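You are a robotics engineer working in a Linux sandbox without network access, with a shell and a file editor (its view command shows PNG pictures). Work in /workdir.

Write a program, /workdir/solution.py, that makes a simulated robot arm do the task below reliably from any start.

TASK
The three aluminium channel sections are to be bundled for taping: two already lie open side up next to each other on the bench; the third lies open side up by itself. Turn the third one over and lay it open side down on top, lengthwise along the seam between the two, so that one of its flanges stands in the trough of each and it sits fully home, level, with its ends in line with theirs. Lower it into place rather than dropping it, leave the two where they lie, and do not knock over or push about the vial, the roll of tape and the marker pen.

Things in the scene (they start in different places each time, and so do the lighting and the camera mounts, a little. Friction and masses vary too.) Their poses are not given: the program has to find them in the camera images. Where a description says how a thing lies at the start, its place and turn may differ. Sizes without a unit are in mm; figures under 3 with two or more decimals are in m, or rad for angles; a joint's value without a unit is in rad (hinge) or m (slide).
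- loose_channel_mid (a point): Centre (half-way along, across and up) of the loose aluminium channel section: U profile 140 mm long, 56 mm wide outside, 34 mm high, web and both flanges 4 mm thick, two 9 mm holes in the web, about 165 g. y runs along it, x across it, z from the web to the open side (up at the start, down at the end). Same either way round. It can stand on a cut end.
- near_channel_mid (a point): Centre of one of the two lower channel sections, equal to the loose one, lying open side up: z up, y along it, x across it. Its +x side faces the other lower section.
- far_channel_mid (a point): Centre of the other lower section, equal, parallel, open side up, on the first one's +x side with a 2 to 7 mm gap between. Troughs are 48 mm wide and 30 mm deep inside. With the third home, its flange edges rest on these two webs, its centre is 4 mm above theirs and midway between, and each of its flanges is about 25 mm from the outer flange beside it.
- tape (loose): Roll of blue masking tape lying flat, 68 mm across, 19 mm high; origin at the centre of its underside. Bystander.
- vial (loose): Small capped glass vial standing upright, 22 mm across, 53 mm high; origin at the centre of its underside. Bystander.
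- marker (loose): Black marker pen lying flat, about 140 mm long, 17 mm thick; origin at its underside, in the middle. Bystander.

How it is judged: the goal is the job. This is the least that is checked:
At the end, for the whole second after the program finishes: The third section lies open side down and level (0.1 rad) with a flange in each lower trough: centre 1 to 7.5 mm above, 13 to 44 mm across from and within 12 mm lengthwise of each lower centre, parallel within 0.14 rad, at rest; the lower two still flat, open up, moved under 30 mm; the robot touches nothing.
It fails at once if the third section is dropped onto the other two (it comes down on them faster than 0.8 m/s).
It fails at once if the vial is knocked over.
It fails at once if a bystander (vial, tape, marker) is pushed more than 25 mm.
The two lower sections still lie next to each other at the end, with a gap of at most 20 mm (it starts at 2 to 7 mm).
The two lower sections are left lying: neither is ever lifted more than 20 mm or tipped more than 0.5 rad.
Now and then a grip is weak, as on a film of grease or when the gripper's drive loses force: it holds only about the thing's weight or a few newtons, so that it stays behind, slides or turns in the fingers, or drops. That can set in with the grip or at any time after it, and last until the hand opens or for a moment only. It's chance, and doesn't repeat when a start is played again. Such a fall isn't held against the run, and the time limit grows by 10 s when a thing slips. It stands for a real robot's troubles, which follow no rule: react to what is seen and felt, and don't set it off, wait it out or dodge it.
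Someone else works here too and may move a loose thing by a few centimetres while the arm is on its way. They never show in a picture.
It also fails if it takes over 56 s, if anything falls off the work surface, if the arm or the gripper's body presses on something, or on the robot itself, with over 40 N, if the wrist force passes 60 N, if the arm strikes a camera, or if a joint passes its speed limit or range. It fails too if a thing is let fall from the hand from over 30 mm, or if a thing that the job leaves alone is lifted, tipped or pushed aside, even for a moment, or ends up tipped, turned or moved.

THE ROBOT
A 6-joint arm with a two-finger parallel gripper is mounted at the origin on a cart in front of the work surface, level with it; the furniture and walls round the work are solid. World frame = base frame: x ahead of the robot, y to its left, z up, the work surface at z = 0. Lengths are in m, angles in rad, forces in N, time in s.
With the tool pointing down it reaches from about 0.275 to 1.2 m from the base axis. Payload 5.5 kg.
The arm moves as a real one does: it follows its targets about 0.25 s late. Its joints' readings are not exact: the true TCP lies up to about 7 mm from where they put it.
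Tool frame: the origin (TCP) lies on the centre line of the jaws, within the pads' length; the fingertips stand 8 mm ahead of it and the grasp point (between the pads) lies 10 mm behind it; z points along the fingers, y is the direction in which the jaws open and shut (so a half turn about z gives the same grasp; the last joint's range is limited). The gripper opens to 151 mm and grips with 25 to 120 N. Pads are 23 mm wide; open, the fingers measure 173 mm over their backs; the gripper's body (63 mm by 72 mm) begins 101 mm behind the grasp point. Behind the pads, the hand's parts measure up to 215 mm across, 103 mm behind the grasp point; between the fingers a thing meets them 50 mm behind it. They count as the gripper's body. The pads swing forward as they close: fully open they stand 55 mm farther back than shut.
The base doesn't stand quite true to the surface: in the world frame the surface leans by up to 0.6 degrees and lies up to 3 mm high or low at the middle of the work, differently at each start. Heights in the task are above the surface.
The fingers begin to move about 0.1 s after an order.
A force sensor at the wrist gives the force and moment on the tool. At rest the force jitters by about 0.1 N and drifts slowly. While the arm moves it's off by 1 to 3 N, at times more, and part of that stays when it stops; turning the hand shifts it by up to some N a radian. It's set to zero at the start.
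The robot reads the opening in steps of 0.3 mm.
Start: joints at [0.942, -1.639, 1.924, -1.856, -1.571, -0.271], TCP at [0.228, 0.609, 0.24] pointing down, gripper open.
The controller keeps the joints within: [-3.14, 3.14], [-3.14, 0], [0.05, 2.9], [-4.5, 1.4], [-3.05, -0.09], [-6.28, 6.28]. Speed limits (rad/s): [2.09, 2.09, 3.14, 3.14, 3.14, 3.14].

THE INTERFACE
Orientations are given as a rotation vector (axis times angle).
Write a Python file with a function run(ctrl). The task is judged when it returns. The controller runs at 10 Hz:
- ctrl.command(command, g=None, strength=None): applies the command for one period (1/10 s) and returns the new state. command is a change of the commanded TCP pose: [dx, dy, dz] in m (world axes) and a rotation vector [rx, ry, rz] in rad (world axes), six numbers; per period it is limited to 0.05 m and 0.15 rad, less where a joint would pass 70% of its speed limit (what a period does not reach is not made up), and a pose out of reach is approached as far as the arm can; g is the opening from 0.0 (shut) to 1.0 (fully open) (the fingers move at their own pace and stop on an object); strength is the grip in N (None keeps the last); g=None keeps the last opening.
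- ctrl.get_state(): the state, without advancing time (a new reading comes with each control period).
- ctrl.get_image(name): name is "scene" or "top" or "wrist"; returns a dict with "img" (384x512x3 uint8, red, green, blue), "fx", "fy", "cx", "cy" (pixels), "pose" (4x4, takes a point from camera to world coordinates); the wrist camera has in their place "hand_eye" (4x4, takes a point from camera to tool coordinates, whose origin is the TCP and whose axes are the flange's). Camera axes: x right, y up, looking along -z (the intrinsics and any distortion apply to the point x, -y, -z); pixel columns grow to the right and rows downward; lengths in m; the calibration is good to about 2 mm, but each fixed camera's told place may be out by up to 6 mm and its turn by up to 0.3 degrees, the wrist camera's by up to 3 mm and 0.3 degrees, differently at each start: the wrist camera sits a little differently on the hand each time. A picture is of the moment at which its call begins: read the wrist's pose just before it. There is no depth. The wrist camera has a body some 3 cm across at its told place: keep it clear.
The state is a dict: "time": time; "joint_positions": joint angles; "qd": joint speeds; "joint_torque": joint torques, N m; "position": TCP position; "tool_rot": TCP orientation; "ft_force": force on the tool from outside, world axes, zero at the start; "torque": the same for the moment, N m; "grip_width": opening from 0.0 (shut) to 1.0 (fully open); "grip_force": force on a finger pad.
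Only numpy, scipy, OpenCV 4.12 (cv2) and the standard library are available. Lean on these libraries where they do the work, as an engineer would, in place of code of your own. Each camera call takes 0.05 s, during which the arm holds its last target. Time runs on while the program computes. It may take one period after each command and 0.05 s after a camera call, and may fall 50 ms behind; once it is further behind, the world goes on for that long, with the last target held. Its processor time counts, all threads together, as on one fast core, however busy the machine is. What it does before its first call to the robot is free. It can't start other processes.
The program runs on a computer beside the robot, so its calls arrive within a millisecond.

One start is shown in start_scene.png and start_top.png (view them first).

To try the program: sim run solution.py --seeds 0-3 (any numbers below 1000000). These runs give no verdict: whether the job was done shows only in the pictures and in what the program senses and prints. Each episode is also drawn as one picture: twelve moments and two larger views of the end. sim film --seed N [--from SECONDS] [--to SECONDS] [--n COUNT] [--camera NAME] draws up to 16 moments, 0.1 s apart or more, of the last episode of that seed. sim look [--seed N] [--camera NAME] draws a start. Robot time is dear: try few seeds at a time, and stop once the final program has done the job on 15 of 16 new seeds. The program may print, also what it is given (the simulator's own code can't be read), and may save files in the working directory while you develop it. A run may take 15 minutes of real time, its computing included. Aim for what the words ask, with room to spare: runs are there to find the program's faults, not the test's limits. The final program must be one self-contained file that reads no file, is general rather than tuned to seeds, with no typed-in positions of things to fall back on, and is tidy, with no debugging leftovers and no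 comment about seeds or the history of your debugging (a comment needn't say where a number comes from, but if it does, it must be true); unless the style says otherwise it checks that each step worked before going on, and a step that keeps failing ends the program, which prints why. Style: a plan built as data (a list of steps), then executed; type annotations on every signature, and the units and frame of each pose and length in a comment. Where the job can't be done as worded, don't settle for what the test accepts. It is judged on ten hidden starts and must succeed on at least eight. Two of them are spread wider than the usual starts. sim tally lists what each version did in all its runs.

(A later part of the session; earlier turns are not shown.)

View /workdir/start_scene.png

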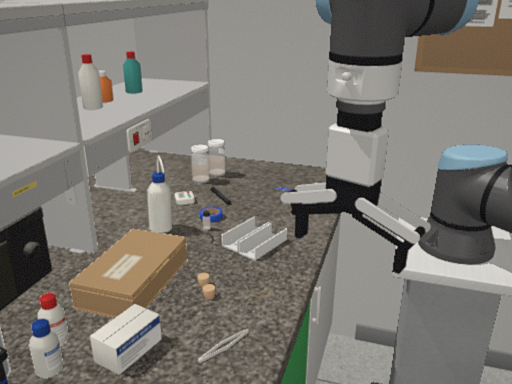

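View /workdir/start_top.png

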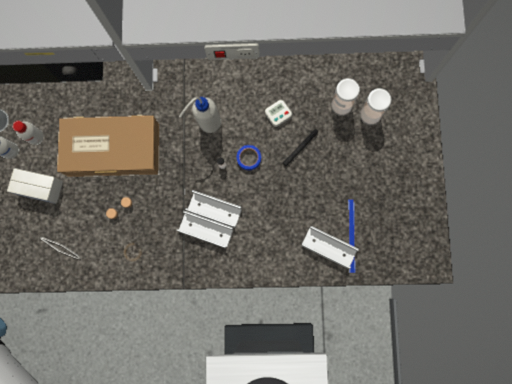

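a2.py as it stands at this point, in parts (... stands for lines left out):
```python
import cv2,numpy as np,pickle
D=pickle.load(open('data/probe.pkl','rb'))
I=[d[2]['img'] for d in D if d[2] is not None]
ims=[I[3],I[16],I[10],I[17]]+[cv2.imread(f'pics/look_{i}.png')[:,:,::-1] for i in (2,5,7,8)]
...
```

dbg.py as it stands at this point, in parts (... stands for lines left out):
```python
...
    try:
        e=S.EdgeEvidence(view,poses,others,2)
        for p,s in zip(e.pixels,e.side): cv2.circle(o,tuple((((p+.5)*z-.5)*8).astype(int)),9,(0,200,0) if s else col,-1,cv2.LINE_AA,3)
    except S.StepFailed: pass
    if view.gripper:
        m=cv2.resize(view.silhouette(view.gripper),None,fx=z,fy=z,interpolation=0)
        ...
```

```bash
cd /workdir; python3 - <<'E'
s=open('solution.py').read()
def rep(a,b):
    global s
    assert s.count(a)==1,(s.count(a),a)
    s=s.replace(a,b)
def between(a,b,new):
    global s
    i=s.index(a); j=s.index(b,i) if b else len(s)
    s=s[:i]+new+s[j:]
between("SOFT_GRIP, FIRM_GRIP","class StepFailed",'''GRIP_FORCE = 25.0                       # N; the section slides before a bump overloads the wrist
PLAY = (0.032, 0.018, 0.010)            # m, openings beyond the gripped width, widest first
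MAX_PITCH = np.radians(63)              # of the fingers from the vertical
MAX_LOADED_TURN = 1.7                   # rad of yaw; keeps the last joint within its range

# Motion.
PERIOD = 0.1                            # s
FAST, CARRY, SLOW = 0.45, 0.25, 0.07    # m/s
TURN_RATE = 1.25                        # rad/s
CREEP = 0.010                           # m/s, while feeling for the support
FEEL = 0.011                            # m above and below the expected height that is crept through
BUMP_FORCE, TOUCH_FORCE = 14.0, 3.0     # N
CARRY_Z = 0.105                         # m above the bench, centre of a section being turned
TRAVEL_Z, SEARCH_Z = 0.22, 0.30         # m, world, of the empty hand

# Judging the work.
SURE_FIT, FAIR_FIT = 0.8, 0.55          # shares of a model's edges found in a picture
HOME_TOLERANCE = np.array([0.008, 0.005, 0.005])    # m across, along and in height
HOME_SKEW = 0.06                        # rad
LAST_RETOUCH = 38.0                     # s; any later there is no time to reseat the section
MAX_PLANS = 5


''')
rep('''                rise: float = 0.012, tilt''','''                rise: float = 0.015, tilt''')
rep('''             rise: float = 0.012) ->''','''             rise: float = 0.015) ->''')
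rep('''        if self.seen.sum() < 20:
            raise StepFailed("the section is out of the camera's sight")
''','''        if self.seen.sum() < 25:
            raise OutOfSight
''')
rep('''# ---------------------------------------------------------------------------- geometry''','''class OutOfSight(Exception):
    """Too little of a model is in the picture to compare the two."""


# ---------------------------------------------------------------------------- geometry''')
rep('''        edges = EdgeEvidence(view, model(params), others, reach)
''','''        try:
            edges = EdgeEvidence(view, model(params), others, reach)
        except OutOfSight:
            return params, 0.0
''')
rep('''    return params, EdgeEvidence(view, model(params), others, 2).share_found()
''','''    return params, share_found(view, model(params), others)
''')
between("    def share_found(self)","def fit(view",'''
def share_found(view: View, poses: Sequence[Pose], others: Sequence[Pose]) -> float:
    """Share of the visible edge points of sections (world poses) with an edge within a pixel."""
    try:
        edges = EdgeEvidence(view, poses, others, 2)
    except OutOfSight:
        return 0.0
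    near = slice(edges.middle - 2, edges.middle + 3)
    return float(np.mean((edges.crease[:, near].max(axis=1) > np.where(edges.side == 0, 0.22, 0.4))
                         | (edges.outline[:, near].max(axis=1) > 0.4)))


def best_fit(fits: Iterable[tuple[Found, float]], enough: float = SURE_FIT) -> tuple[Found, float]:
    """The fit with the greatest share of edges; stops at the first whose share is enough."""
    tried = []
    for found in fits:
        tried.append(found)
        if found[1] >= enough:
            break
    return max(tried, key=lambda found: found[1])


''')
rep("from typing import Any, Callable, Sequence","from typing import Any, Callable, Iterable, Iterator, Sequence, TypeVar")
rep("Box = tuple[Pose, Array]    # pose of the centre, half sizes (m)\n","Box = tuple[Pose, Array]    # pose of the centre, half sizes (m)\nFound = TypeVar(\"Found\")\n")
rep("    return max(pairs, key=lambda found: found[1])[0], max(singles, key=lambda found: found[1])[0]","    return best_fit(pairs, 1)[0], best_fit(singles, 1)[0]")
between("def search_loose(","# ---------------------------------------------------------------------------- planning",'''def search_loose(view: View, bench: Bench, pair: Pair, last: Pose, level: float) -> Iterator[tuple[Pose, float]]:
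    """Fits of the loose section, however it has come to rest on the bench (at the world height
    `level`, m) or on the pair; those nearest to its last known world pose come first."""
    lower = pair.sections()
    ignore = view.silhouette([*view.gripper, *section_boxes(lower[0]), *section_boxes(lower[1])])
    top = np.array([(x, y, level) for x in (bench.front + 0.005, bench.back) for y in (bench.right + 0.005, 0.6)])
    on_bench = view.silhouette([(pose_of(top.mean(axis=0)), np.ptp(top, axis=0) / 2)])
    patches = metal_patches(view, (cv2.dilate(ignore, np.ones((7, 7))) > 0) | (on_bench == 0))

    def on_the_bench(patch: Array) -> tuple[Pose, float]:
        guesses = [pose_of((0, 0, level)) @ footprint(view, patch, level + rest[2, 3])[0]
                   @ pose_of(rotvec=(0, 0, 2 * np.pi * i / turns)) @ rest
                   for rest, turns in ((OPEN_UP, 1), (OPEN_DOWN, 1), (ON_FLANGE, 2), (ON_END, 8)) for i in range(turns)]
        pose, _ = best_fit((fit_resting(view, guess, 0.025, lower, rise=0.008) for guess in guesses), 1)
        return fit_resting(view, pose, 0.006, lower, rise=0.004)

    def on_the_pair() -> tuple[Pose, float]:
        guesses = [nudged(pair.home() @ pose_of((0, y, 0)), (0, 0, z))
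                   for y in (0, -0.04, 0.04, -0.08, 0.08) for z in (0, HEIGHT - WALL)]
        return best_fit((fit_resting(view, guess, 0.025, lower, rise=0.004, tilt=0.05) for guess in guesses), 1)

    def distance(points: Array) -> float:
        return float(np.linalg.norm(points[..., :2] - last[:2, 3], axis=-1).mean())

    places = [(distance(view.on_plane(patch[::10], level)), partial(on_the_bench, patch))
              for patch in patches if len(patch) > 600]
    places.append((distance(pair.pose[:3, 3]) + 0.05, on_the_pair))
    for _, attempt in sorted(places, key=lambda place: place[0])[:3]:
        yield attempt()


''')
rep("from dataclasses import dataclass\n","from dataclasses import dataclass\nfrom functools import partial\n")
rep('''    width: float    # m, between the pads
''','''    width: float    # m, between the pads
    cost: float     # for holding it away from its centre of mass
''')
rep("grips.append(Grip(np.linalg.inv(hand), width))","grips.append(Grip(np.linalg.inv(hand), width, 10 * abs(position[1])))")
rep('''            add(0, (0, end * (LENGTH / 2 - 0.02), 0), -end * np.pi / 2, WIDTH)
''','''            add(0, (0, end * (LENGTH / 2 - 0.02), 0), -end * np.pi / 2, WIDTH)
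            add(0, (0, end * (LENGTH / 2 - 0.02), 0.012), 0, WIDTH)
''')
between("def turn_cost(","@dataclass(frozen=True)\nclass Step",'''def turn_cost(start: Hand, end: Hand) -> float:
    """Cost of turning the empty hand to another's yaw."""
    return 0.3 * abs(wrap(end[3] - start[3]))


def swing_cost(start: Hand, end: Hand, bench: Bench) -> float:
    """Cost of turning the loaded hand, leaning as it does at `start`, to another's yaw."""
    turn = wrap(end[3] - start[3])
    if abs(turn) > MAX_LOADED_TURN:
        return np.inf
    halfway = start + (0, 0, 0.06, turn / 2, 0)
    return 0.3 * (abs(turn) + turn ** 2) + (hand_cost(halfway, bench)[0] if abs(turn) > 0.8 else 0.0)


def opening_for(hand: Hand, width: float, pair: Pair) -> float | None:
    """The widest opening (m) at which the fingers come down to a hand without meeting the pair."""
    finger = np.array(list(itertools.product((-0.012, 0, 0.012), np.linspace(0, 0.011, 5), (-0.01, 0.018))))
    flanges = np.array([pair.gap + WALL, pair.gap + 2 * WIDTH - WALL]) / 2      # m from the seam
    for play in PLAY:
        points = finger + (0, (width + play) / 2, 0)
        x, y, z = apply(np.linalg.inv(pair.pose) @ hand_pose(hand), np.vstack([points, points * (1, -1, 1)])).T
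        over_flange = np.abs(np.abs(x)[:, None] - flanges).min(axis=1) < WALL / 2 + (0.004 if play == PLAY[0] else 0.002)
        if not np.any(over_flange & (np.abs(y) < LENGTH / 2 + 0.005) & (z < HEIGHT / 2 + 0.003)):
            return width + play
    return None


def free_spots(bench: Bench, pair: Pair, near: Array) -> tuple[Array, Array]:
    """The best world points (m, on z = 0) to set the section down on from a point, and their costs."""
    spots = np.c_[np.vstack([bench.spots, near[:2]]), np.zeros(len(bench.spots) + 1)]
    beside = np.abs(apply(np.linalg.inv(pair.pose), spots)[:, :2]) - (WIDTH + pair.gap / 2, LENGTH / 2)
    room = np.minimum(bench.lookup(bench.room, spots), np.linalg.norm(np.maximum(beside, 0), axis=1))
    costs = (np.maximum(0.15 - room, 0) * 15 + np.maximum(0.09 - room, 0) * 300
             + 3 * np.linalg.norm(spots[:, :2] - near[:2], axis=1)
             + 1.5 * np.linalg.norm(spots - pair.pose[:3, 3], axis=1))
    best = np.argsort(costs)[:150]
    return spots[best], costs[best]


''')
between("def build_plan(","# ----------------------------------------------------------------------------- the arm",'''def choose_route(loose: Pose, pair: Pair, bench: Bench, hand: Hand) -> tuple[Grip, Pose | None, Grip | None]:
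    """The cheapest way home for the section at a world pose: the first grip and, unless that
    will do, the world pose (on z = 0) to stand it in and the grip to take from there."""
    picks, puts = [], []        # grip, hand, cost
    for grip in GRIPS:
        pick = hand_for(grip.held, loose)
        if pick is not None and opening_for(pick, grip.width, pair) is not None:
            picks.append((grip, pick, grip.cost + hand_cost(pick, bench)[0] + turn_cost(hand, pick)))
        for put in (hand_for(grip.held, home) for home in (pair.home(), pair.home() @ END_FOR_END)):
            if put is not None and put[4] < 0.1 and grip.width == WIDTH:    # with the camera on top
                puts.append((grip, put, grip.cost + hand_cost(put, bench)[0]))

    routes = [(pick_cost + put_cost + swing_cost(put, pick, bench), grip, None, None)
              for (grip, pick, pick_cost), (put_grip, put, put_cost) in itertools.product(picks, puts)
              if grip is put_grip]
    spots, spot_cost = free_spots(bench, pair, loose[:3, 3])
    for yaw, end in itertools.product(np.arange(16) * np.pi / 8, (np.eye(4), END_FOR_END)):
        stand = pose_of(rotvec=(0, 0, yaw)) @ ON_END @ end
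        legs: list[list[tuple[Grip, Hand, Array]]] = [[], []]
        for leg, choices in zip(legs, (picks, puts)):
            for grip, other, cost in choices:
                there = hand_for(grip.held, stand)
                if there is not None and (swing := swing_cost(other, there, bench)) < np.inf:
                    leg.append((grip, there, cost + swing + hand_cost(there, bench, spots)))
        for (first, down, cost_in), (second, up, cost_out) in itertools.product(*legs):
            total = 5 + spot_cost + cost_in + cost_out + turn_cost(down, up)
            routes.append((total.min(), first, nudged(stand, spots[total.argmin()]), second))

    cheapest = min(routes, key=lambda route: route[0], default=(np.inf,))
    if cheapest[0] > 40:
        raise StepFailed("there is no room to grip and turn the section as it lies")
    return cheapest[1:]


def build_plan(loose: Pose, pair: Pair, bench: Bench, hand: Hand) -> list[Step]:
    """The steps that bring the section home from a world pose, starting from a hand."""
    first, stand, second = choose_route(loose, pair, bench, hand)
    steps = [Step("reach for the section", Job.reach, (first,)),
             Step("grip and lift it", Job.pick_up, (first,))]
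    if stand is not None:
        steps += [Step("stand it on its end", Job.stand_up, (stand,)),
                  Step("reach for it from the web's side", Job.reach, (second,)),
                  Step("grip and lift it again", Job.pick_up, (second,))]
    return steps + [Step("bring it over the seam, open side down", Job.carry_to_seam),
                    Step("lower it home", Job.lower_home),
                    Step("inspect the bundle", Job.inspect)]


''')
rep('''opening / STROKE,
                                       SOFT_GRIP if self.load_width is None else FIRM_GRIP)
''','''opening / STROKE, GRIP_FORCE)
        self.shut = self.shut if opening is None else opening == 0
''')
rep('''        self.load_width: float''','''        self.shut = False                       # whether the fingers were last told to shut
        self.load_width: float''')
between("        path = [self.target]\n","        legs = np.diff",'''        path = np.array([self.target, *waypoints])
        path[:, 3] = np.unwrap(path[:, 3])
''')
rep("for column in np.transpose(path)]","for column in path.T]")
between("    def travel(self","    def set_fingers",'''    def travel(self, goal: Hand, opening: float) -> None:
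        """Take the empty hand over everything to a goal, opening it (m). The hand is upright
        for any large turn, and turns the way that unwinds the last joint."""
        start, goal = self.target, goal.copy()
        goal[3] = start[3] + wrap(goal[3] - start[3])
        if abs(goal[3]) > 3.4:
            goal[3] = wrap(goal[3])
        waypoints = start + np.outer((0.15, 0.5, 0.85), goal - start)
        waypoints[:, 2] = np.maximum(waypoints[:, 2], TRAVEL_Z)
        waypoints[:, 3] = np.linspace(start[3], goal[3], 3)
        waypoints[:, 4] *= abs(goal[3] - start[3]) < 1.0
        self.move([*waypoints, goal], FAST, opening, settle=0.004)

''')
between("    def close_on(","    def wrist_view",'''    def close_on(self, width: float) -> bool:
        """Close gently, as the pads press down while they close; tell whether they hold
        something of about this width (m) firmly."""
        for opening in [width + 0.016, *np.arange(width + 0.009, width - 0.008, -0.003)]:
            self.tick(self.target, min(opening, self.opening()))
            if self.state["grip_force"] > GRIP_FORCE / 2 and self.opening() < width + 0.002:
                break
        self.set_fingers(0.0)
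        return abs(self.opening() - width) < 0.005 and self.state["grip_force"] > GRIP_FORCE / 2

    def feel_down(self, depth: float, speed: float = CREEP) -> bool:
        """Creep down (m/s) by at most `depth` (m); tell whether something was felt."""
        rest_force = self.force()
        self.tick(self.target)
        rest_force = (rest_force + self.force()) / 2
        bottom = self.target[2] - depth
        while self.target[2] > bottom:
            self.tick(shifted(self.target, up=-speed * PERIOD))
            if self.force()[2] - rest_force[2] > TOUCH_FORCE:
                self.halt()
                self.tick(self.target)
                if self.force()[2] - rest_force[2] > TOUCH_FORCE / 2:
                    return True
            self.check(rest_force)
        return False

''')
between("class Job:",None,'''class Job:
    """What is known of the scene, and the steps that act on it."""

    def __init__(self, ctrl: Any) -> None:
        self.arm = Arm(ctrl)
        view = self.arm.top_view()
        self.pair, self.loose = find_sections(view)     # loose: its last known world pose
        self.bench = Bench(view, [self.loose, *self.pair.sections()])
        self.level = 0.0                                # m, world height of the bench
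        self.held = np.eye(4)                           # the section in the hand frame

    def report(self, text: str) -> None:
        """Print a line with the time."""
        print(f"{self.arm.state['time']:5.1f} s  {text}")

    # Looking.

    def track_loose(self) -> float:
        """Update the resting section's pose from the wrist camera; tell how far (m) it moved."""
        view, lower = self.arm.wrist_view(), self.pair.sections()
        pose, share = best_fit(fit_resting(view, self.loose, reach, lower) for reach in (0.015, 0.035, 0.06))
        if share < FAIR_FIT:
            raise StepFailed("the section is not where it was")
        moved = float(np.linalg.norm(pose[:3, 3] - self.loose[:3, 3]))
        self.loose = pose
        if np.linalg.norm(pose[:2, 3] - self.pair.pose[:2, 3]) > LENGTH:
            self.level = underside(pose)
        else:
            self.track_pair(view, [pose])
        return moved

    def track_pair(self, view: View, others: Sequence[Pose]) -> bool:
        """Update the pair, perhaps hidden in part by other world poses; tell whether it was seen."""
        pair, share = best_fit(fit_pair(view, self.pair, reach, others) for reach in (0.015, 0.035, 0.06))
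        if share >= FAIR_FIT:
            self.pair = pair
        return share >= FAIR_FIT

    def measure_held(self, view: View) -> Pose:
        """The section's pose in the hand frame, however it has turned between the pads."""
        hand, lower = self.arm.pose(), self.pair.sections()
        held, share = fit_held(view, hand, self.held, 0.010, lower)
        if share < SURE_FIT:
            stayed = np.linalg.inv(hand) @ self.loose
            guesses = [stayed] * (abs(stayed[1, 3]) < 0.005 and np.linalg.norm(stayed[:3, 3]) < LENGTH / 2)
            guesses += [pose_of(rotvec=(0, 0.4 * i, 0)) @ self.held for i in (0, 1, -1, 2, -2, 3, -3, 4, -4)]
            other, _ = best_fit((fit_held(view, hand, guess, 0.03, lower) for guess in guesses), 0.9)
            held, share = best_fit([(held, share + 0.05), fit_held(view, hand, other, 0.008, lower)], 1)
        if share < FAIR_FIT:
            raise StepFailed("the section cannot be made out in the hand")
        return held

    def has_shifted(self, held: Pose, slide: float) -> bool:
        """Whether a pose in the hand frame has turned, or slid by over `slide` (m), from the known one."""
        change = np.linalg.inv(self.held) @ held
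        return np.linalg.norm(change[:3, 3]) > slide or Rotation.from_matrix(change[:3, :3]).magnitude() > 0.05

    def track_held(self, view: View) -> bool:
        """Take note if the section has shifted in the fingers; tell whether it has."""
        held = self.measure_held(view)
        shift = self.has_shifted(held, 0.004)
        if shift:
            self.report("the section has shifted in the fingers")
            self.held = held
        return shift

    # Handling.

    def holding_at(self, section: Pose) -> Hand:
        """The hand that has the held section at a world pose."""
        hand = hand_for(self.held, section)
        if hand is None or hand[2] - underside(section) < 0.022 or hand_cost(hand, self.bench)[0] > 30:
            raise StepFailed("the section has turned too far in the fingers")
        return hand

    def home_pose(self) -> Pose:
        """World pose of the held section at home, whichever way round is handier."""
        def cost(home: Pose) -> float:
            hand = hand_at(home @ np.linalg.inv(self.held))
            return hand_cost(hand, self.bench)[0] + swing_cost(hand, self.arm.target, self.bench)

        return min(self.pair.home(), self.pair.home() @ END_FOR_END, key=cost)

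    def set_down(self, section: Pose, hover: float, play: float) -> None:
        """Lower the section to a world pose from `hover` (m) above it, watching it in the
        fingers, until it is felt to rest; then open by `play` (m) and draw back."""
        def steady_at(height: float, speed: float) -> bool:
            self.arm.move([shifted(self.holding_at(section), up=height)], speed, settle=0.002)
            return not self.track_held(self.arm.wrist_view())

        if not any(steady_at(hover, CARRY) and steady_at(FEEL, SLOW) for _ in range(3)):
            raise StepFailed("the section keeps shifting in the fingers")
        felt = self.arm.feel_down(2 * FEEL)
        self.loose = self.arm.pose() @ self.held
        self.report(f"touched down {1000 * (self.loose[2, 3] - section[2, 3]):+.1f} mm from the expected height"
                    if felt else "no touch was felt")
        self.let_go(play)

    def let_go(self, play: float) -> None:
        """Open by `play` (m) and raise the fingers clear of the section."""
        self.arm.load_width = None
        self.arm.set_fingers(self.arm.opening() + play)
        self.arm.move([self.above_loose(self.arm.target)], CARRY, settle=0.03)

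    def above_loose(self, hand: Hand) -> Hand:
        """A hand at the resting section, raised until the fingers are clear of it."""
        return shifted(hand, back=0.02, up=2 * self.loose[2, 3] - underside(self.loose) + 0.035 - hand[2])

    # The steps of a plan.

    def reach(self, grip: Grip) -> None:
        """Bring the open fingers round the section, looking at it twice on the way."""
        def goal() -> Hand:
            return hand_at(self.loose @ np.linalg.inv(grip.held))

        self.arm.travel(shifted(goal(), back=0.05, up=0.11), grip.width + PLAY[0])
        self.track_loose()
        for _ in range(3):
            self.arm.move([self.above_loose(goal())], CARRY, settle=0.003)
            if self.track_loose() < 0.008:
                break
        else:
            raise StepFailed("the section keeps moving")
        opening = opening_for(goal(), grip.width, self.pair)
        if opening is None:
            raise StepFailed("there is no room for the fingers beside the section")
        tight = opening < grip.width + PLAY[0]
        self.arm.move([shifted(goal(), up=0.035 if tight else 0.02)], 2 * SLOW, opening, 0.001 if tight else 0.02)
        self.arm.move([goal()], 1.5 * CREEP if tight else SLOW / 2, settle=0.0015)

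    def pick_up(self, grip: Grip) -> None:
        """Close the fingers, lift, and see that the section has come along."""
        opening = self.arm.opening()
        for _ in range(2):
            if self.arm.close_on(grip.width):
                break
            self.arm.set_fingers(opening)
        else:
            raise StepFailed("the fingers get no hold on the section")
        self.arm.load_width, self.held = self.arm.opening(), grip.held
        lift = max(self.level + CARRY_Z - self.loose[2, 3], 0.035)
        self.arm.move([shifted(self.arm.target, up=lift)], CARRY, settle=0.004)
        held = self.measure_held(self.arm.wrist_view())
        self.arm.camera_error += held[1, 3]             # the jaws centre what they hold
        held = nudged(held, (0, -held[1, 3], 0))
        slipped = self.has_shifted(held, 0.012)
        self.held = held
        if slipped:
            raise StepFailed("the section did not come along as it was gripped")

    def stand_up(self, stand: Pose) -> None:
        """Carry the section to its standing place (world pose on z = 0), turn it and set it down."""
        stand = nudged(stand, (0, 0, self.level))
        start, end = self.arm.target, self.holding_at(stand)
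        over = np.array([*end[:2], start[2], end[3], start[4]])
        self.arm.move([over, shifted(end, up=0.03)], CARRY, settle=0.003)
        self.set_down(stand, 0.03, PLAY[0])

    def carry_to_seam(self) -> None:
        """Turn the section open side down, hold it just short of the pair and find the pair."""
        self.arm.move([np.array([*self.arm.target[:4], self.holding_at(self.home_pose())[4]])], CARRY, settle=0.005)
        self.track_held(self.arm.wrist_view())
        over = shifted(self.holding_at(self.home_pose()), back=0.07, up=0.065)
        self.arm.move([shifted(over, up=max(self.arm.target[2] - over[2], 0)), over], CARRY, settle=0.003)
        view = self.arm.wrist_view()
        self.track_held(view)
        if not self.track_pair(view, [self.arm.pose() @ self.held]):
            raise StepFailed("the lower sections are not where they were")

    def lower_home(self) -> None:
        """Line the section up with the pair and set it down in the troughs."""
        self.set_down(self.home_pose(), 0.045, PLAY[1])

    def inspect(self) -> None:
        """Measure the bundle from above and accept it only if the section is home."""
        self.arm.move([shifted(self.arm.target, back=0.03, up=0.06)], CARRY, 0.8 * STROKE, settle=0.003)
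        view = self.arm.wrist_view()
        self.track_pair(view, [self.loose])
        self.loose, share = best_fit(fit_resting(view, self.loose, reach, self.pair.sections(), rise=0.01)
                                     for reach in (0.012, 0.03))
        if share < FAIR_FIT:
            raise StepFailed("the section is not where it was set down")
        error = np.linalg.inv(self.pair.home()) @ self.loose
        skew = abs(np.arctan(error[1, 0] / error[0, 0]))
        across, along, low = 1000 * error[:3, 3]
        self.report(f"off home by {across:+.1f} mm across, {along:+.1f} mm along, {-low:+.1f} mm in height, "
                    f"{skew:.3f} rad; gap {1000 * self.pair.gap:.1f} mm")
        worst = max(*np.abs(error[:3, 3]) / HOME_TOLERANCE, skew / HOME_SKEW)
        if worst > 1 and (worst > 2 or self.arm.state["time"] < LAST_RETOUCH):
            raise StepFailed("the section is not quite home")

    # After a failed step.

    def put_aside(self) -> None:
        """Set the held section down on the bench, the way up that it hangs nearest to."""
        arm, known = self.arm, True
        arm.load_width = arm.opening()
        try:
            self.held = self.measure_held(arm.wrist_view())
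        except StepFailed:
            known = False
        section, hand = arm.pose() @ self.held, arm.target.copy()
        slope = np.arctan2(section[2, 1], section[:2, 1] @ (np.cos(hand[3]), np.sin(hand[3])))
        turn = min((turn for turn in slope + np.arange(-4, 5) * np.pi / 2 if abs(hand[4] + turn) < MAX_PITCH), key=abs)
        height = underside(section) - self.level
        if not (known and abs(turn) < 0.1 and height < FEEL):
            hand[4] += turn * known
            spots, costs = free_spots(self.bench, self.pair, section[:3, 3])
            hand[:3] = 0, 0, LENGTH / 2
            hand[:2] = spots[np.argmin(costs + hand_cost(hand, self.bench, spots)), :2]
            hang = hand[2] - underside(hand_pose(hand) @ self.held) if known else CARRY_Z - FEEL
            hand[2] = self.level + max(hang, 0.022) + FEEL
            high = max(arm.target[2], self.level + np.linalg.norm(self.held[:3, 3]) + CARRY_Z - 0.01)
            arm.move([shifted(arm.target, up=high - arm.target[2]), shifted(hand, up=high - hand[2])], CARRY, settle=0.01)
            arm.move([hand], SLOW, settle=0.002)
            height = FEEL if known else hang - 0.022
        arm.feel_down(max(height, 0) + FEEL, CREEP if known else 2 * CREEP)
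        self.loose = arm.pose() @ self.held
        self.let_go(PLAY[1])

    def recover(self) -> None:
        """Empty the hand, then look from above for how the sections lie now."""
        arm, bench = self.arm, self.bench
        if arm.shut:
            arm.set_fingers(0.0)
            if arm.opening() > 0.003:
                self.report("set the section down")
                self.put_aside()
            else:
                self.loose = arm.pose() @ self.held
        arm.load_width = None
        self.report("look for the section")
        arm.move([shifted(arm.target, up=max(0.17 - arm.target[2], 0))], CARRY, settle=0.05)
        for aside in ((0, 0), (0, 0.16), (0, -0.16)):
            x, y = np.clip(self.loose[:2, 3] + aside, (bench.front + 0.08, bench.right + 0.18), (bench.back - 0.15, 0.5))
            arm.move([np.array([x, y, SEARCH_Z, arm.target[3], -0.15])], FAST, STROKE, settle=0.005)
            view = arm.wrist_view()
            self.track_pair(view, [])
            pose, share = best_fit(search_loose(view, bench, self.pair, self.loose, self.level))
            if share > FAIR_FIT + 0.1:
                self.loose = pose
                return
        raise StepFailed("the section is nowhere to be seen")


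def run(ctrl: Any) -> None:
    """Plan, execute, and plan afresh after a failed step."""
    try:
        job = Job(ctrl)
    except StepFailed as failure:
        print(f"Giving up: {failure}.")
        return
    for attempt in range(MAX_PLANS):
        try:
            if attempt:
                job.recover()
            for step in build_plan(job.loose, job.pair, job.bench, job.arm.target):
                job.report(step.name)
                step.action(job, *step.arguments)
            job.report("done")
            return
        except StepFailed as failure:
            job.report(f"failed: {failure}")
    print(f"Giving up after {MAX_PLANS} attempts.")
''')
open('solution.py','w').write(s)
E
sed -i 's/except S.StepFailed/except S.OutOfSight/' dbg.py
mkdir -p looks; for s in $(seq 100 139); do f=$(sim look --seed $s --camera top | awk '{print $2}'); mv $f looks/$s.png; done
cat > a4.py <<'E'
import pickle,time,glob
from dbg import *
np.set_printoptions(precision=2,suppress=True,linewidth=170)
D=pickle.load(open('data/probe.pkl','rb'));im0=D[0][2]
ims=[]
for f in sorted(glob.glob('looks/*.png')):
    im=dict(im0,img=cv2.imread(f)[:,:,::-1].copy()); t=time.time()
    v=S.View(im,im['pose']@S.FLIP)
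    try:
        pair,loose=S.find_sections(v); b=S.Bench(v,[loose,*pair.sections()])
        g1,st,g2=S.choose_route(loose,pair,b,np.array([.228,.609,.24,1.213,0]))
    except S.StepFailed as e: print(f,e); continue
    hs=[S.hand_for(g1.held,loose),S.hand_for(g1.held,st),S.hand_for(g2.held,st)]
    hs.append(min([h for h in [S.hand_for(g2.held,x) for x in (pair.home(),pair.home()@S.END_FOR_END)]],key=lambda h:abs(S.wrap(h[3]-hs[2][3]))))
    print(f[6:9],'%.2f %.2f'%(S.share_found(v,[loose],[]),S.share_found(v,pair.sections(),[])),np.array([b.front,b.right,b.back]),*[h[[0,1,3,4]] for h in hs],np.array([S.hand_cost(h,b)[0] for h in hs]),'%.2f'%(time.time()-t))
    o=im['img'][:,:,::-1].copy()
    for p in [loose,*pair.sections(),st]: cv2.drawContours(o,cv2.findContours(v.silhouette(S.section_boxes(p)),0,1)[0],-1,(0,255,0),1)
    for h in hs:
        w=S.apply(S.hand_pose(h),np.array([[0,0,0],[0,0,-S.WRIST_BACK]]));w[:,2]=0;p=v.project(w).astype(int);cv2.line(o,tuple(p[0]),tuple(p[1]),(0,0,255),1)
    cl=v.project(np.c_[np.argwhere(b.room==0)*b.CELL+b.ORIGIN,np.zeros((b.room==0).sum())]).astype(int);cl=cl[(cl>=0).all(1)&(cl[:,0]<512)&(cl[:,1]<384)];o[cl[:,1],cl[:,0],2]=255
    ims.append(o[60:310,70:470])
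mosaic(ims,5)
E
python3 a4.py
```

View /workdir/m.png

```text
100 0.99 0.97 [ 0.35 -0.45  0.85] [ 0.57  0.12 -2.18  0.87] [ 0.5   0.16 -1.57 -0.7 ] [ 0.5   0.14 -1.57  0.87] [ 0.6  -0.23 -1.32 -0.7 ] [0.71 0.   0.09 1.03] 0.44
101 1.00 0.99 [ 0.34 -0.46  0.84] [ 0.56 -0.17  1.56  0.87] [ 0.5  -0.06  1.57 -0.7 ] [ 0.5  -0.04  1.57  0.87] [ 0.57  0.19  1.77 -0.7 ] [0.59 0.   0.09 0.  ] 0.45
102 0.99 0.99 [ 0.35 -0.49  0.87] [ 0.5   0.19 -1.31  0.7 ] [ 0.5   0.19 -1.57 -0.87] [ 0.5   0.16 -1.57  0.87] [ 0.68 -0.22 -1.82 -0.7 ] [0.12 0.09 0.09 0.2 ] 0.45
103 0.99 0.99 [ 0.33 -0.46  0.84] [ 0.4  -0.14  1.66  0.87] [ 0.48 -0.06  1.57 -0.7 ] [ 0.48 -0.04  1.57  0.87] [ 0.46  0.17  1.76 -0.7 ] [0.09 0.   0.09 0.  ] 0.44
104 0.98 0.99 [ 0.35 -0.5   0.88] [0.52 0.15 1.47 0.7 ] [ 0.53  0.09  1.57 -0.87] [0.53 0.11 1.57 1.05] [ 0.53 -0.14  1.74 -0.52] [0.17 0.09 0.36 0.16] 0.42
105 1.00 0.99 [ 0.35 -0.49  0.88] [ 0.5   0.26 -1.35  0.7 ] [ 0.52  0.21 -1.18 -0.87] [ 0.53  0.19 -1.18  0.87] [ 0.55 -0.16 -1.38 -0.7 ] [0.   0.09 0.09 0.  ] 0.28
106 0.98 0.99 [ 0.33 -0.46  0.84] [ 0.44 -0.19  1.7   0.87] [ 0.53 -0.06  1.57 -0.7 ] [ 0.53 -0.04  1.57  0.87] [ 0.51  0.13  1.67 -0.7 ] [1.76 0.   0.09 0.  ] 0.39
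107 0.99 0.99 [ 0.34 -0.48  0.85] [ 0.54  0.09 -1.59  0.7 ] [ 0.5   0.14 -1.57 -0.87] [ 0.5   0.11 -1.57  1.05] [ 0.45 -0.3  -1.65 -0.52] [0.58 0.09 0.36 0.76] 0.45
108 0.97 0.99 [ 0.35 -0.49  0.87] [ 0.64  0.15 -1.81  0.7 ] [ 0.55  0.16 -1.57 -0.87] [ 0.55  0.14 -1.57  0.87] [ 0.43 -0.26 -1.66 -0.7 ] [0.   0.09 0.09 1.12] 0.27
109 0.97 0.97 [ 0.32 -0.48  0.84] [ 0.42 -0.18  1.33  0.7 ] [ 0.47 -0.06  1.18 -0.87] [ 0.48 -0.04  1.18  0.87] [ 0.48  0.22  1.35 -0.7 ] [0.   0.09 0.09 0.  ] 0.25
110 1.00 1.00 [ 0.33 -0.47  0.85] [ 0.4  -0.22  1.49  0.87] [ 0.48 -0.06  1.57 -0.7 ] [ 0.48 -0.04  1.57  0.87] [ 0.53  0.18  1.56 -0.7 ] [3.11 0.   0.09 0.  ] 0.41
111 0.91 0.95 [ 0.33 -0.51  0.85] [ 0.46  0.24 -1.47  0.7 ] [ 0.5   0.21 -1.57 -0.87] [ 0.5   0.19 -1.57  0.7 ] [ 0.62 -0.27 -1.65 -0.87] [0.   0.09 0.   1.28] 0.44
112 0.99 0.99 [ 0.33 -0.49  0.84] [ 0.49  0.24 -1.74  0.7 ] [ 0.48  0.19 -1.57 -0.87] [ 0.48  0.16 -1.57  0.87] [ 0.47 -0.29 -1.76 -0.7 ] [0.   0.09 0.09 1.7 ] 0.43
113 1.00 0.99 [ 0.35 -0.47  0.88] [0.58 0.2  1.57 0.7 ] [ 0.53  0.16  1.57 -0.87] [0.53 0.19 1.57 0.7 ] [ 0.66 -0.04  1.83 -0.87] [0.54 0.09 0.04 0.13] 0.49
114 1.00 0.98 [ 0.35 -0.48  0.86] [ 0.59 -0.03  1.7   0.87] [ 0.55 -0.06  1.57 -0.7 ] [ 0.55 -0.04  1.57  0.87] [ 0.55  0.18  1.39 -0.7 ] [0.09 0.   0.09 0.  ] 0.45
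115 1.00 0.97 [ 0.34 -0.48  0.85] [ 0.56 -0.25  1.74  0.7 ] [ 0.5  -0.04  1.57 -0.87] [ 0.5  -0.01  1.57  0.87] [ 0.48  0.24  1.56 -0.7 ] [1.97 0.09 0.12 1.22] 0.50
looks/116.png the three sections are not to be seen from above
117 1.00 0.99 [ 0.35 -0.49  0.85] [ 0.62  0.13 -2.    0.87] [ 0.53  0.09 -1.96 -0.7 ] [ 0.52  0.06 -1.96  0.87] [ 0.59 -0.29 -1.97 -0.7 ] [1.57 0.   0.09 1.27] 0.46
118 0.99 0.99 [ 0.34 -0.47  0.84] [ 0.53 -0.22  1.44  0.87] [ 0.52 -0.09  1.18 -0.7 ] [ 0.53 -0.06  1.18  0.87] [ 0.55  0.13  1.45 -0.7 ] [1.56 0.01 0.09 0.  ] 0.40
119 1.00 0.99 [ 0.33 -0.46  0.85] [ 0.46  0.16 -1.75  0.7 ] [ 0.5   0.16 -1.57 -0.87] [ 0.5   0.14 -1.57  1.05] [ 0.59 -0.29 -1.68 -0.52] [0.   0.09 0.36 0.32] 0.42
120 1.00 1.00 [ 0.35 -0.46  0.87] [ 0.53  0.09 -1.37  0.7 ] [ 0.5   0.11 -1.57 -0.87] [ 0.5   0.09 -1.57  0.87] [ 0.59 -0.18 -1.99 -0.7 ] [0.   0.09 0.09 0.  ] 0.48
121 1.00 0.95 [ 0.34 -0.45  0.84] [ 0.56  0.15 -1.59  0.7 ] [ 0.5   0.19 -1.57 -0.87] [ 0.5   0.16 -1.57  0.87] [ 0.64 -0.15 -1.78 -0.7 ] [1.19 0.09 0.09 0.  ] 0.42
122 0.97 1.00 [ 0.35 -0.47  0.88] [ 0.52  0.15 -1.79  0.7 ] [ 0.52  0.16 -1.96 -0.87] [ 0.51  0.14 -1.96  0.87] [ 0.53 -0.19 -1.83 -0.7 ] [0.   0.09 0.09 0.  ] 0.41
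123 1.00 1.00 [ 0.36 -0.47  0.88] [ 0.53 -0.02  1.79  0.7 ] [ 0.53 -0.03  1.96 -0.87] [ 0.52 -0.01  1.96  0.87] [ 0.52  0.25  1.79 -0.7 ] [0.   0.09 0.09 0.  ] 0.46
124 1.00 1.00 [ 0.32 -0.49  0.84] [ 0.62 -0.21  1.97  0.87] [ 0.5  -0.09  1.57 -0.7 ] [ 0.5  -0.06  1.57  0.87] [ 0.59  0.13  1.32 -0.7 ] [1.13 0.   0.09 0.  ] 0.42
125 1.00 0.97 [ 0.36 -0.5   0.88] [ 0.6   0.25 -1.68  0.7 ] [ 0.53  0.11 -1.57 -0.87] [ 0.53  0.09 -1.57  0.7 ] [ 0.57 -0.2  -1.18 -0.87] [0.65 0.09 0.   0.89] 0.31
126 0.98 0.95 [ 0.35 -0.46  0.88] [0.56 0.22 1.51 0.52] [ 0.53  0.19  1.57 -1.05] [0.53 0.21 1.57 0.7 ] [ 0.56 -0.04  2.22 -0.87] [0.17 0.36 0.05 0.11] 0.26
127 1.00 0.94 [ 0.35 -0.49  0.88] [0.51 0.11 1.51 0.7 ] [ 0.53  0.14  1.57 -0.87] [0.53 0.16 1.57 0.7 ] [ 0.55 -0.08  2.06 -0.87] [0.   0.09 0.   0.09] 0.25
128 0.90 0.98 [ 0.35 -0.47  0.89] [ 0.47 -0.04  1.88  0.7 ] [ 0.53 -0.01  1.96 -0.87] [0.52 0.01 1.96 0.87] [ 0.46  0.29  2.29 -0.7 ] [0.   0.09 0.09 0.  ] 0.24
129 0.94 0.98 [ 0.33 -0.48  0.85] [ 0.43 -0.15  1.61  0.87] [ 0.42 -0.11  1.18 -0.7 ] [ 0.43 -0.09  1.18  0.87] [ 0.47  0.07  1.27 -0.7 ] [0.09 0.35 0.09 0.  ] 0.25
130 0.99 0.99 [ 0.35 -0.46  0.88] [ 0.47 -0.04  1.55  0.87] [ 0.5  -0.06  1.57 -0.7 ] [ 0.5  -0.04  1.57  0.87] [ 0.5   0.17  1.74 -0.7 ] [0.09 0.   0.09 0.  ] 0.28
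131 1.00 1.00 [ 0.36 -0.48  0.88] [ 0.62  0.1  -1.9   0.7 ] [ 0.55  0.16 -1.96 -0.87] [ 0.55  0.14 -1.96  0.87] [ 0.56 -0.07 -1.72 -0.7 ] [0.72 0.09 0.09 0.  ] 0.35
132 0.99 0.96 [ 0.35 -0.46  0.87] [ 0.52 -0.15  1.68  0.87] [ 0.5  -0.04  1.57 -0.7 ] [ 0.5  -0.01  1.57  0.87] [ 0.44  0.23  1.79 -0.7 ] [0.09 0.   0.09 0.  ] 0.25
133 1.00 1.00 [ 0.33 -0.48  0.83] [ 0.44  0.25 -1.01  0.7 ] [ 0.5   0.21 -1.18 -0.87] [ 0.5   0.19 -1.18  0.87] [ 0.51 -0.22 -1.31 -0.7 ] [0.   0.09 0.09 1.27] 0.24
134 0.97 1.00 [ 0.33 -0.5   0.84] [ 0.49 -0.07  1.65  0.87] [ 0.42 -0.06  1.57 -0.7 ] [ 0.42 -0.04  1.57  0.87] [ 0.47  0.15  1.84 -0.7 ] [0.09 0.07 0.09 0.  ] 0.26
135 0.99 1.00 [ 0.36 -0.47  0.88] [ 0.53  0.25 -1.08  0.7 ] [ 0.52  0.21 -1.18 -0.87] [ 0.53  0.19 -1.18  0.7 ] [ 0.61 -0.22 -1.6  -0.87] [0.   0.09 0.   1.09] 0.25
136 1.00 0.99 [ 0.35 -0.47  0.86] [ 0.51  0.2  -1.58  0.7 ] [ 0.51  0.22 -1.57 -0.87] [ 0.51  0.19 -1.57  0.87] [ 0.53 -0.13 -1.56 -0.7 ] [0.   0.09 0.09 0.  ] 0.24
137 0.99 1.00 [ 0.35 -0.48  0.88] [ 0.47  0.17 -1.45  0.7 ] [ 0.5   0.16 -1.57 -0.87] [ 0.5   0.14 -1.57  0.87] [ 0.66 -0.1  -1.77 -0.7 ] [0.   0.09 0.09 0.06] 0.25
138 0.95 1.00 [ 0.33 -0.47  0.84] [ 0.44  0.18 -1.51  0.7 ] [ 0.5   0.19 -1.57 -0.87] [ 0.5   0.16 -1.57  0.87] [ 0.56 -0.06 -1.79 -0.7 ] [0.   0.09 0.09 0.  ] 0.25
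139 1.00 0.99 [ 0.32 -0.48  0.83] [ 0.4   0.24 -1.79  0.52] [ 0.48  0.14 -1.57 -1.05] [ 0.48  0.11 -1.57  0.87] [ 0.58 -0.31 -1.64 -0.7 ] [1.6  0.36 0.09 0.3 ] 0.27
```

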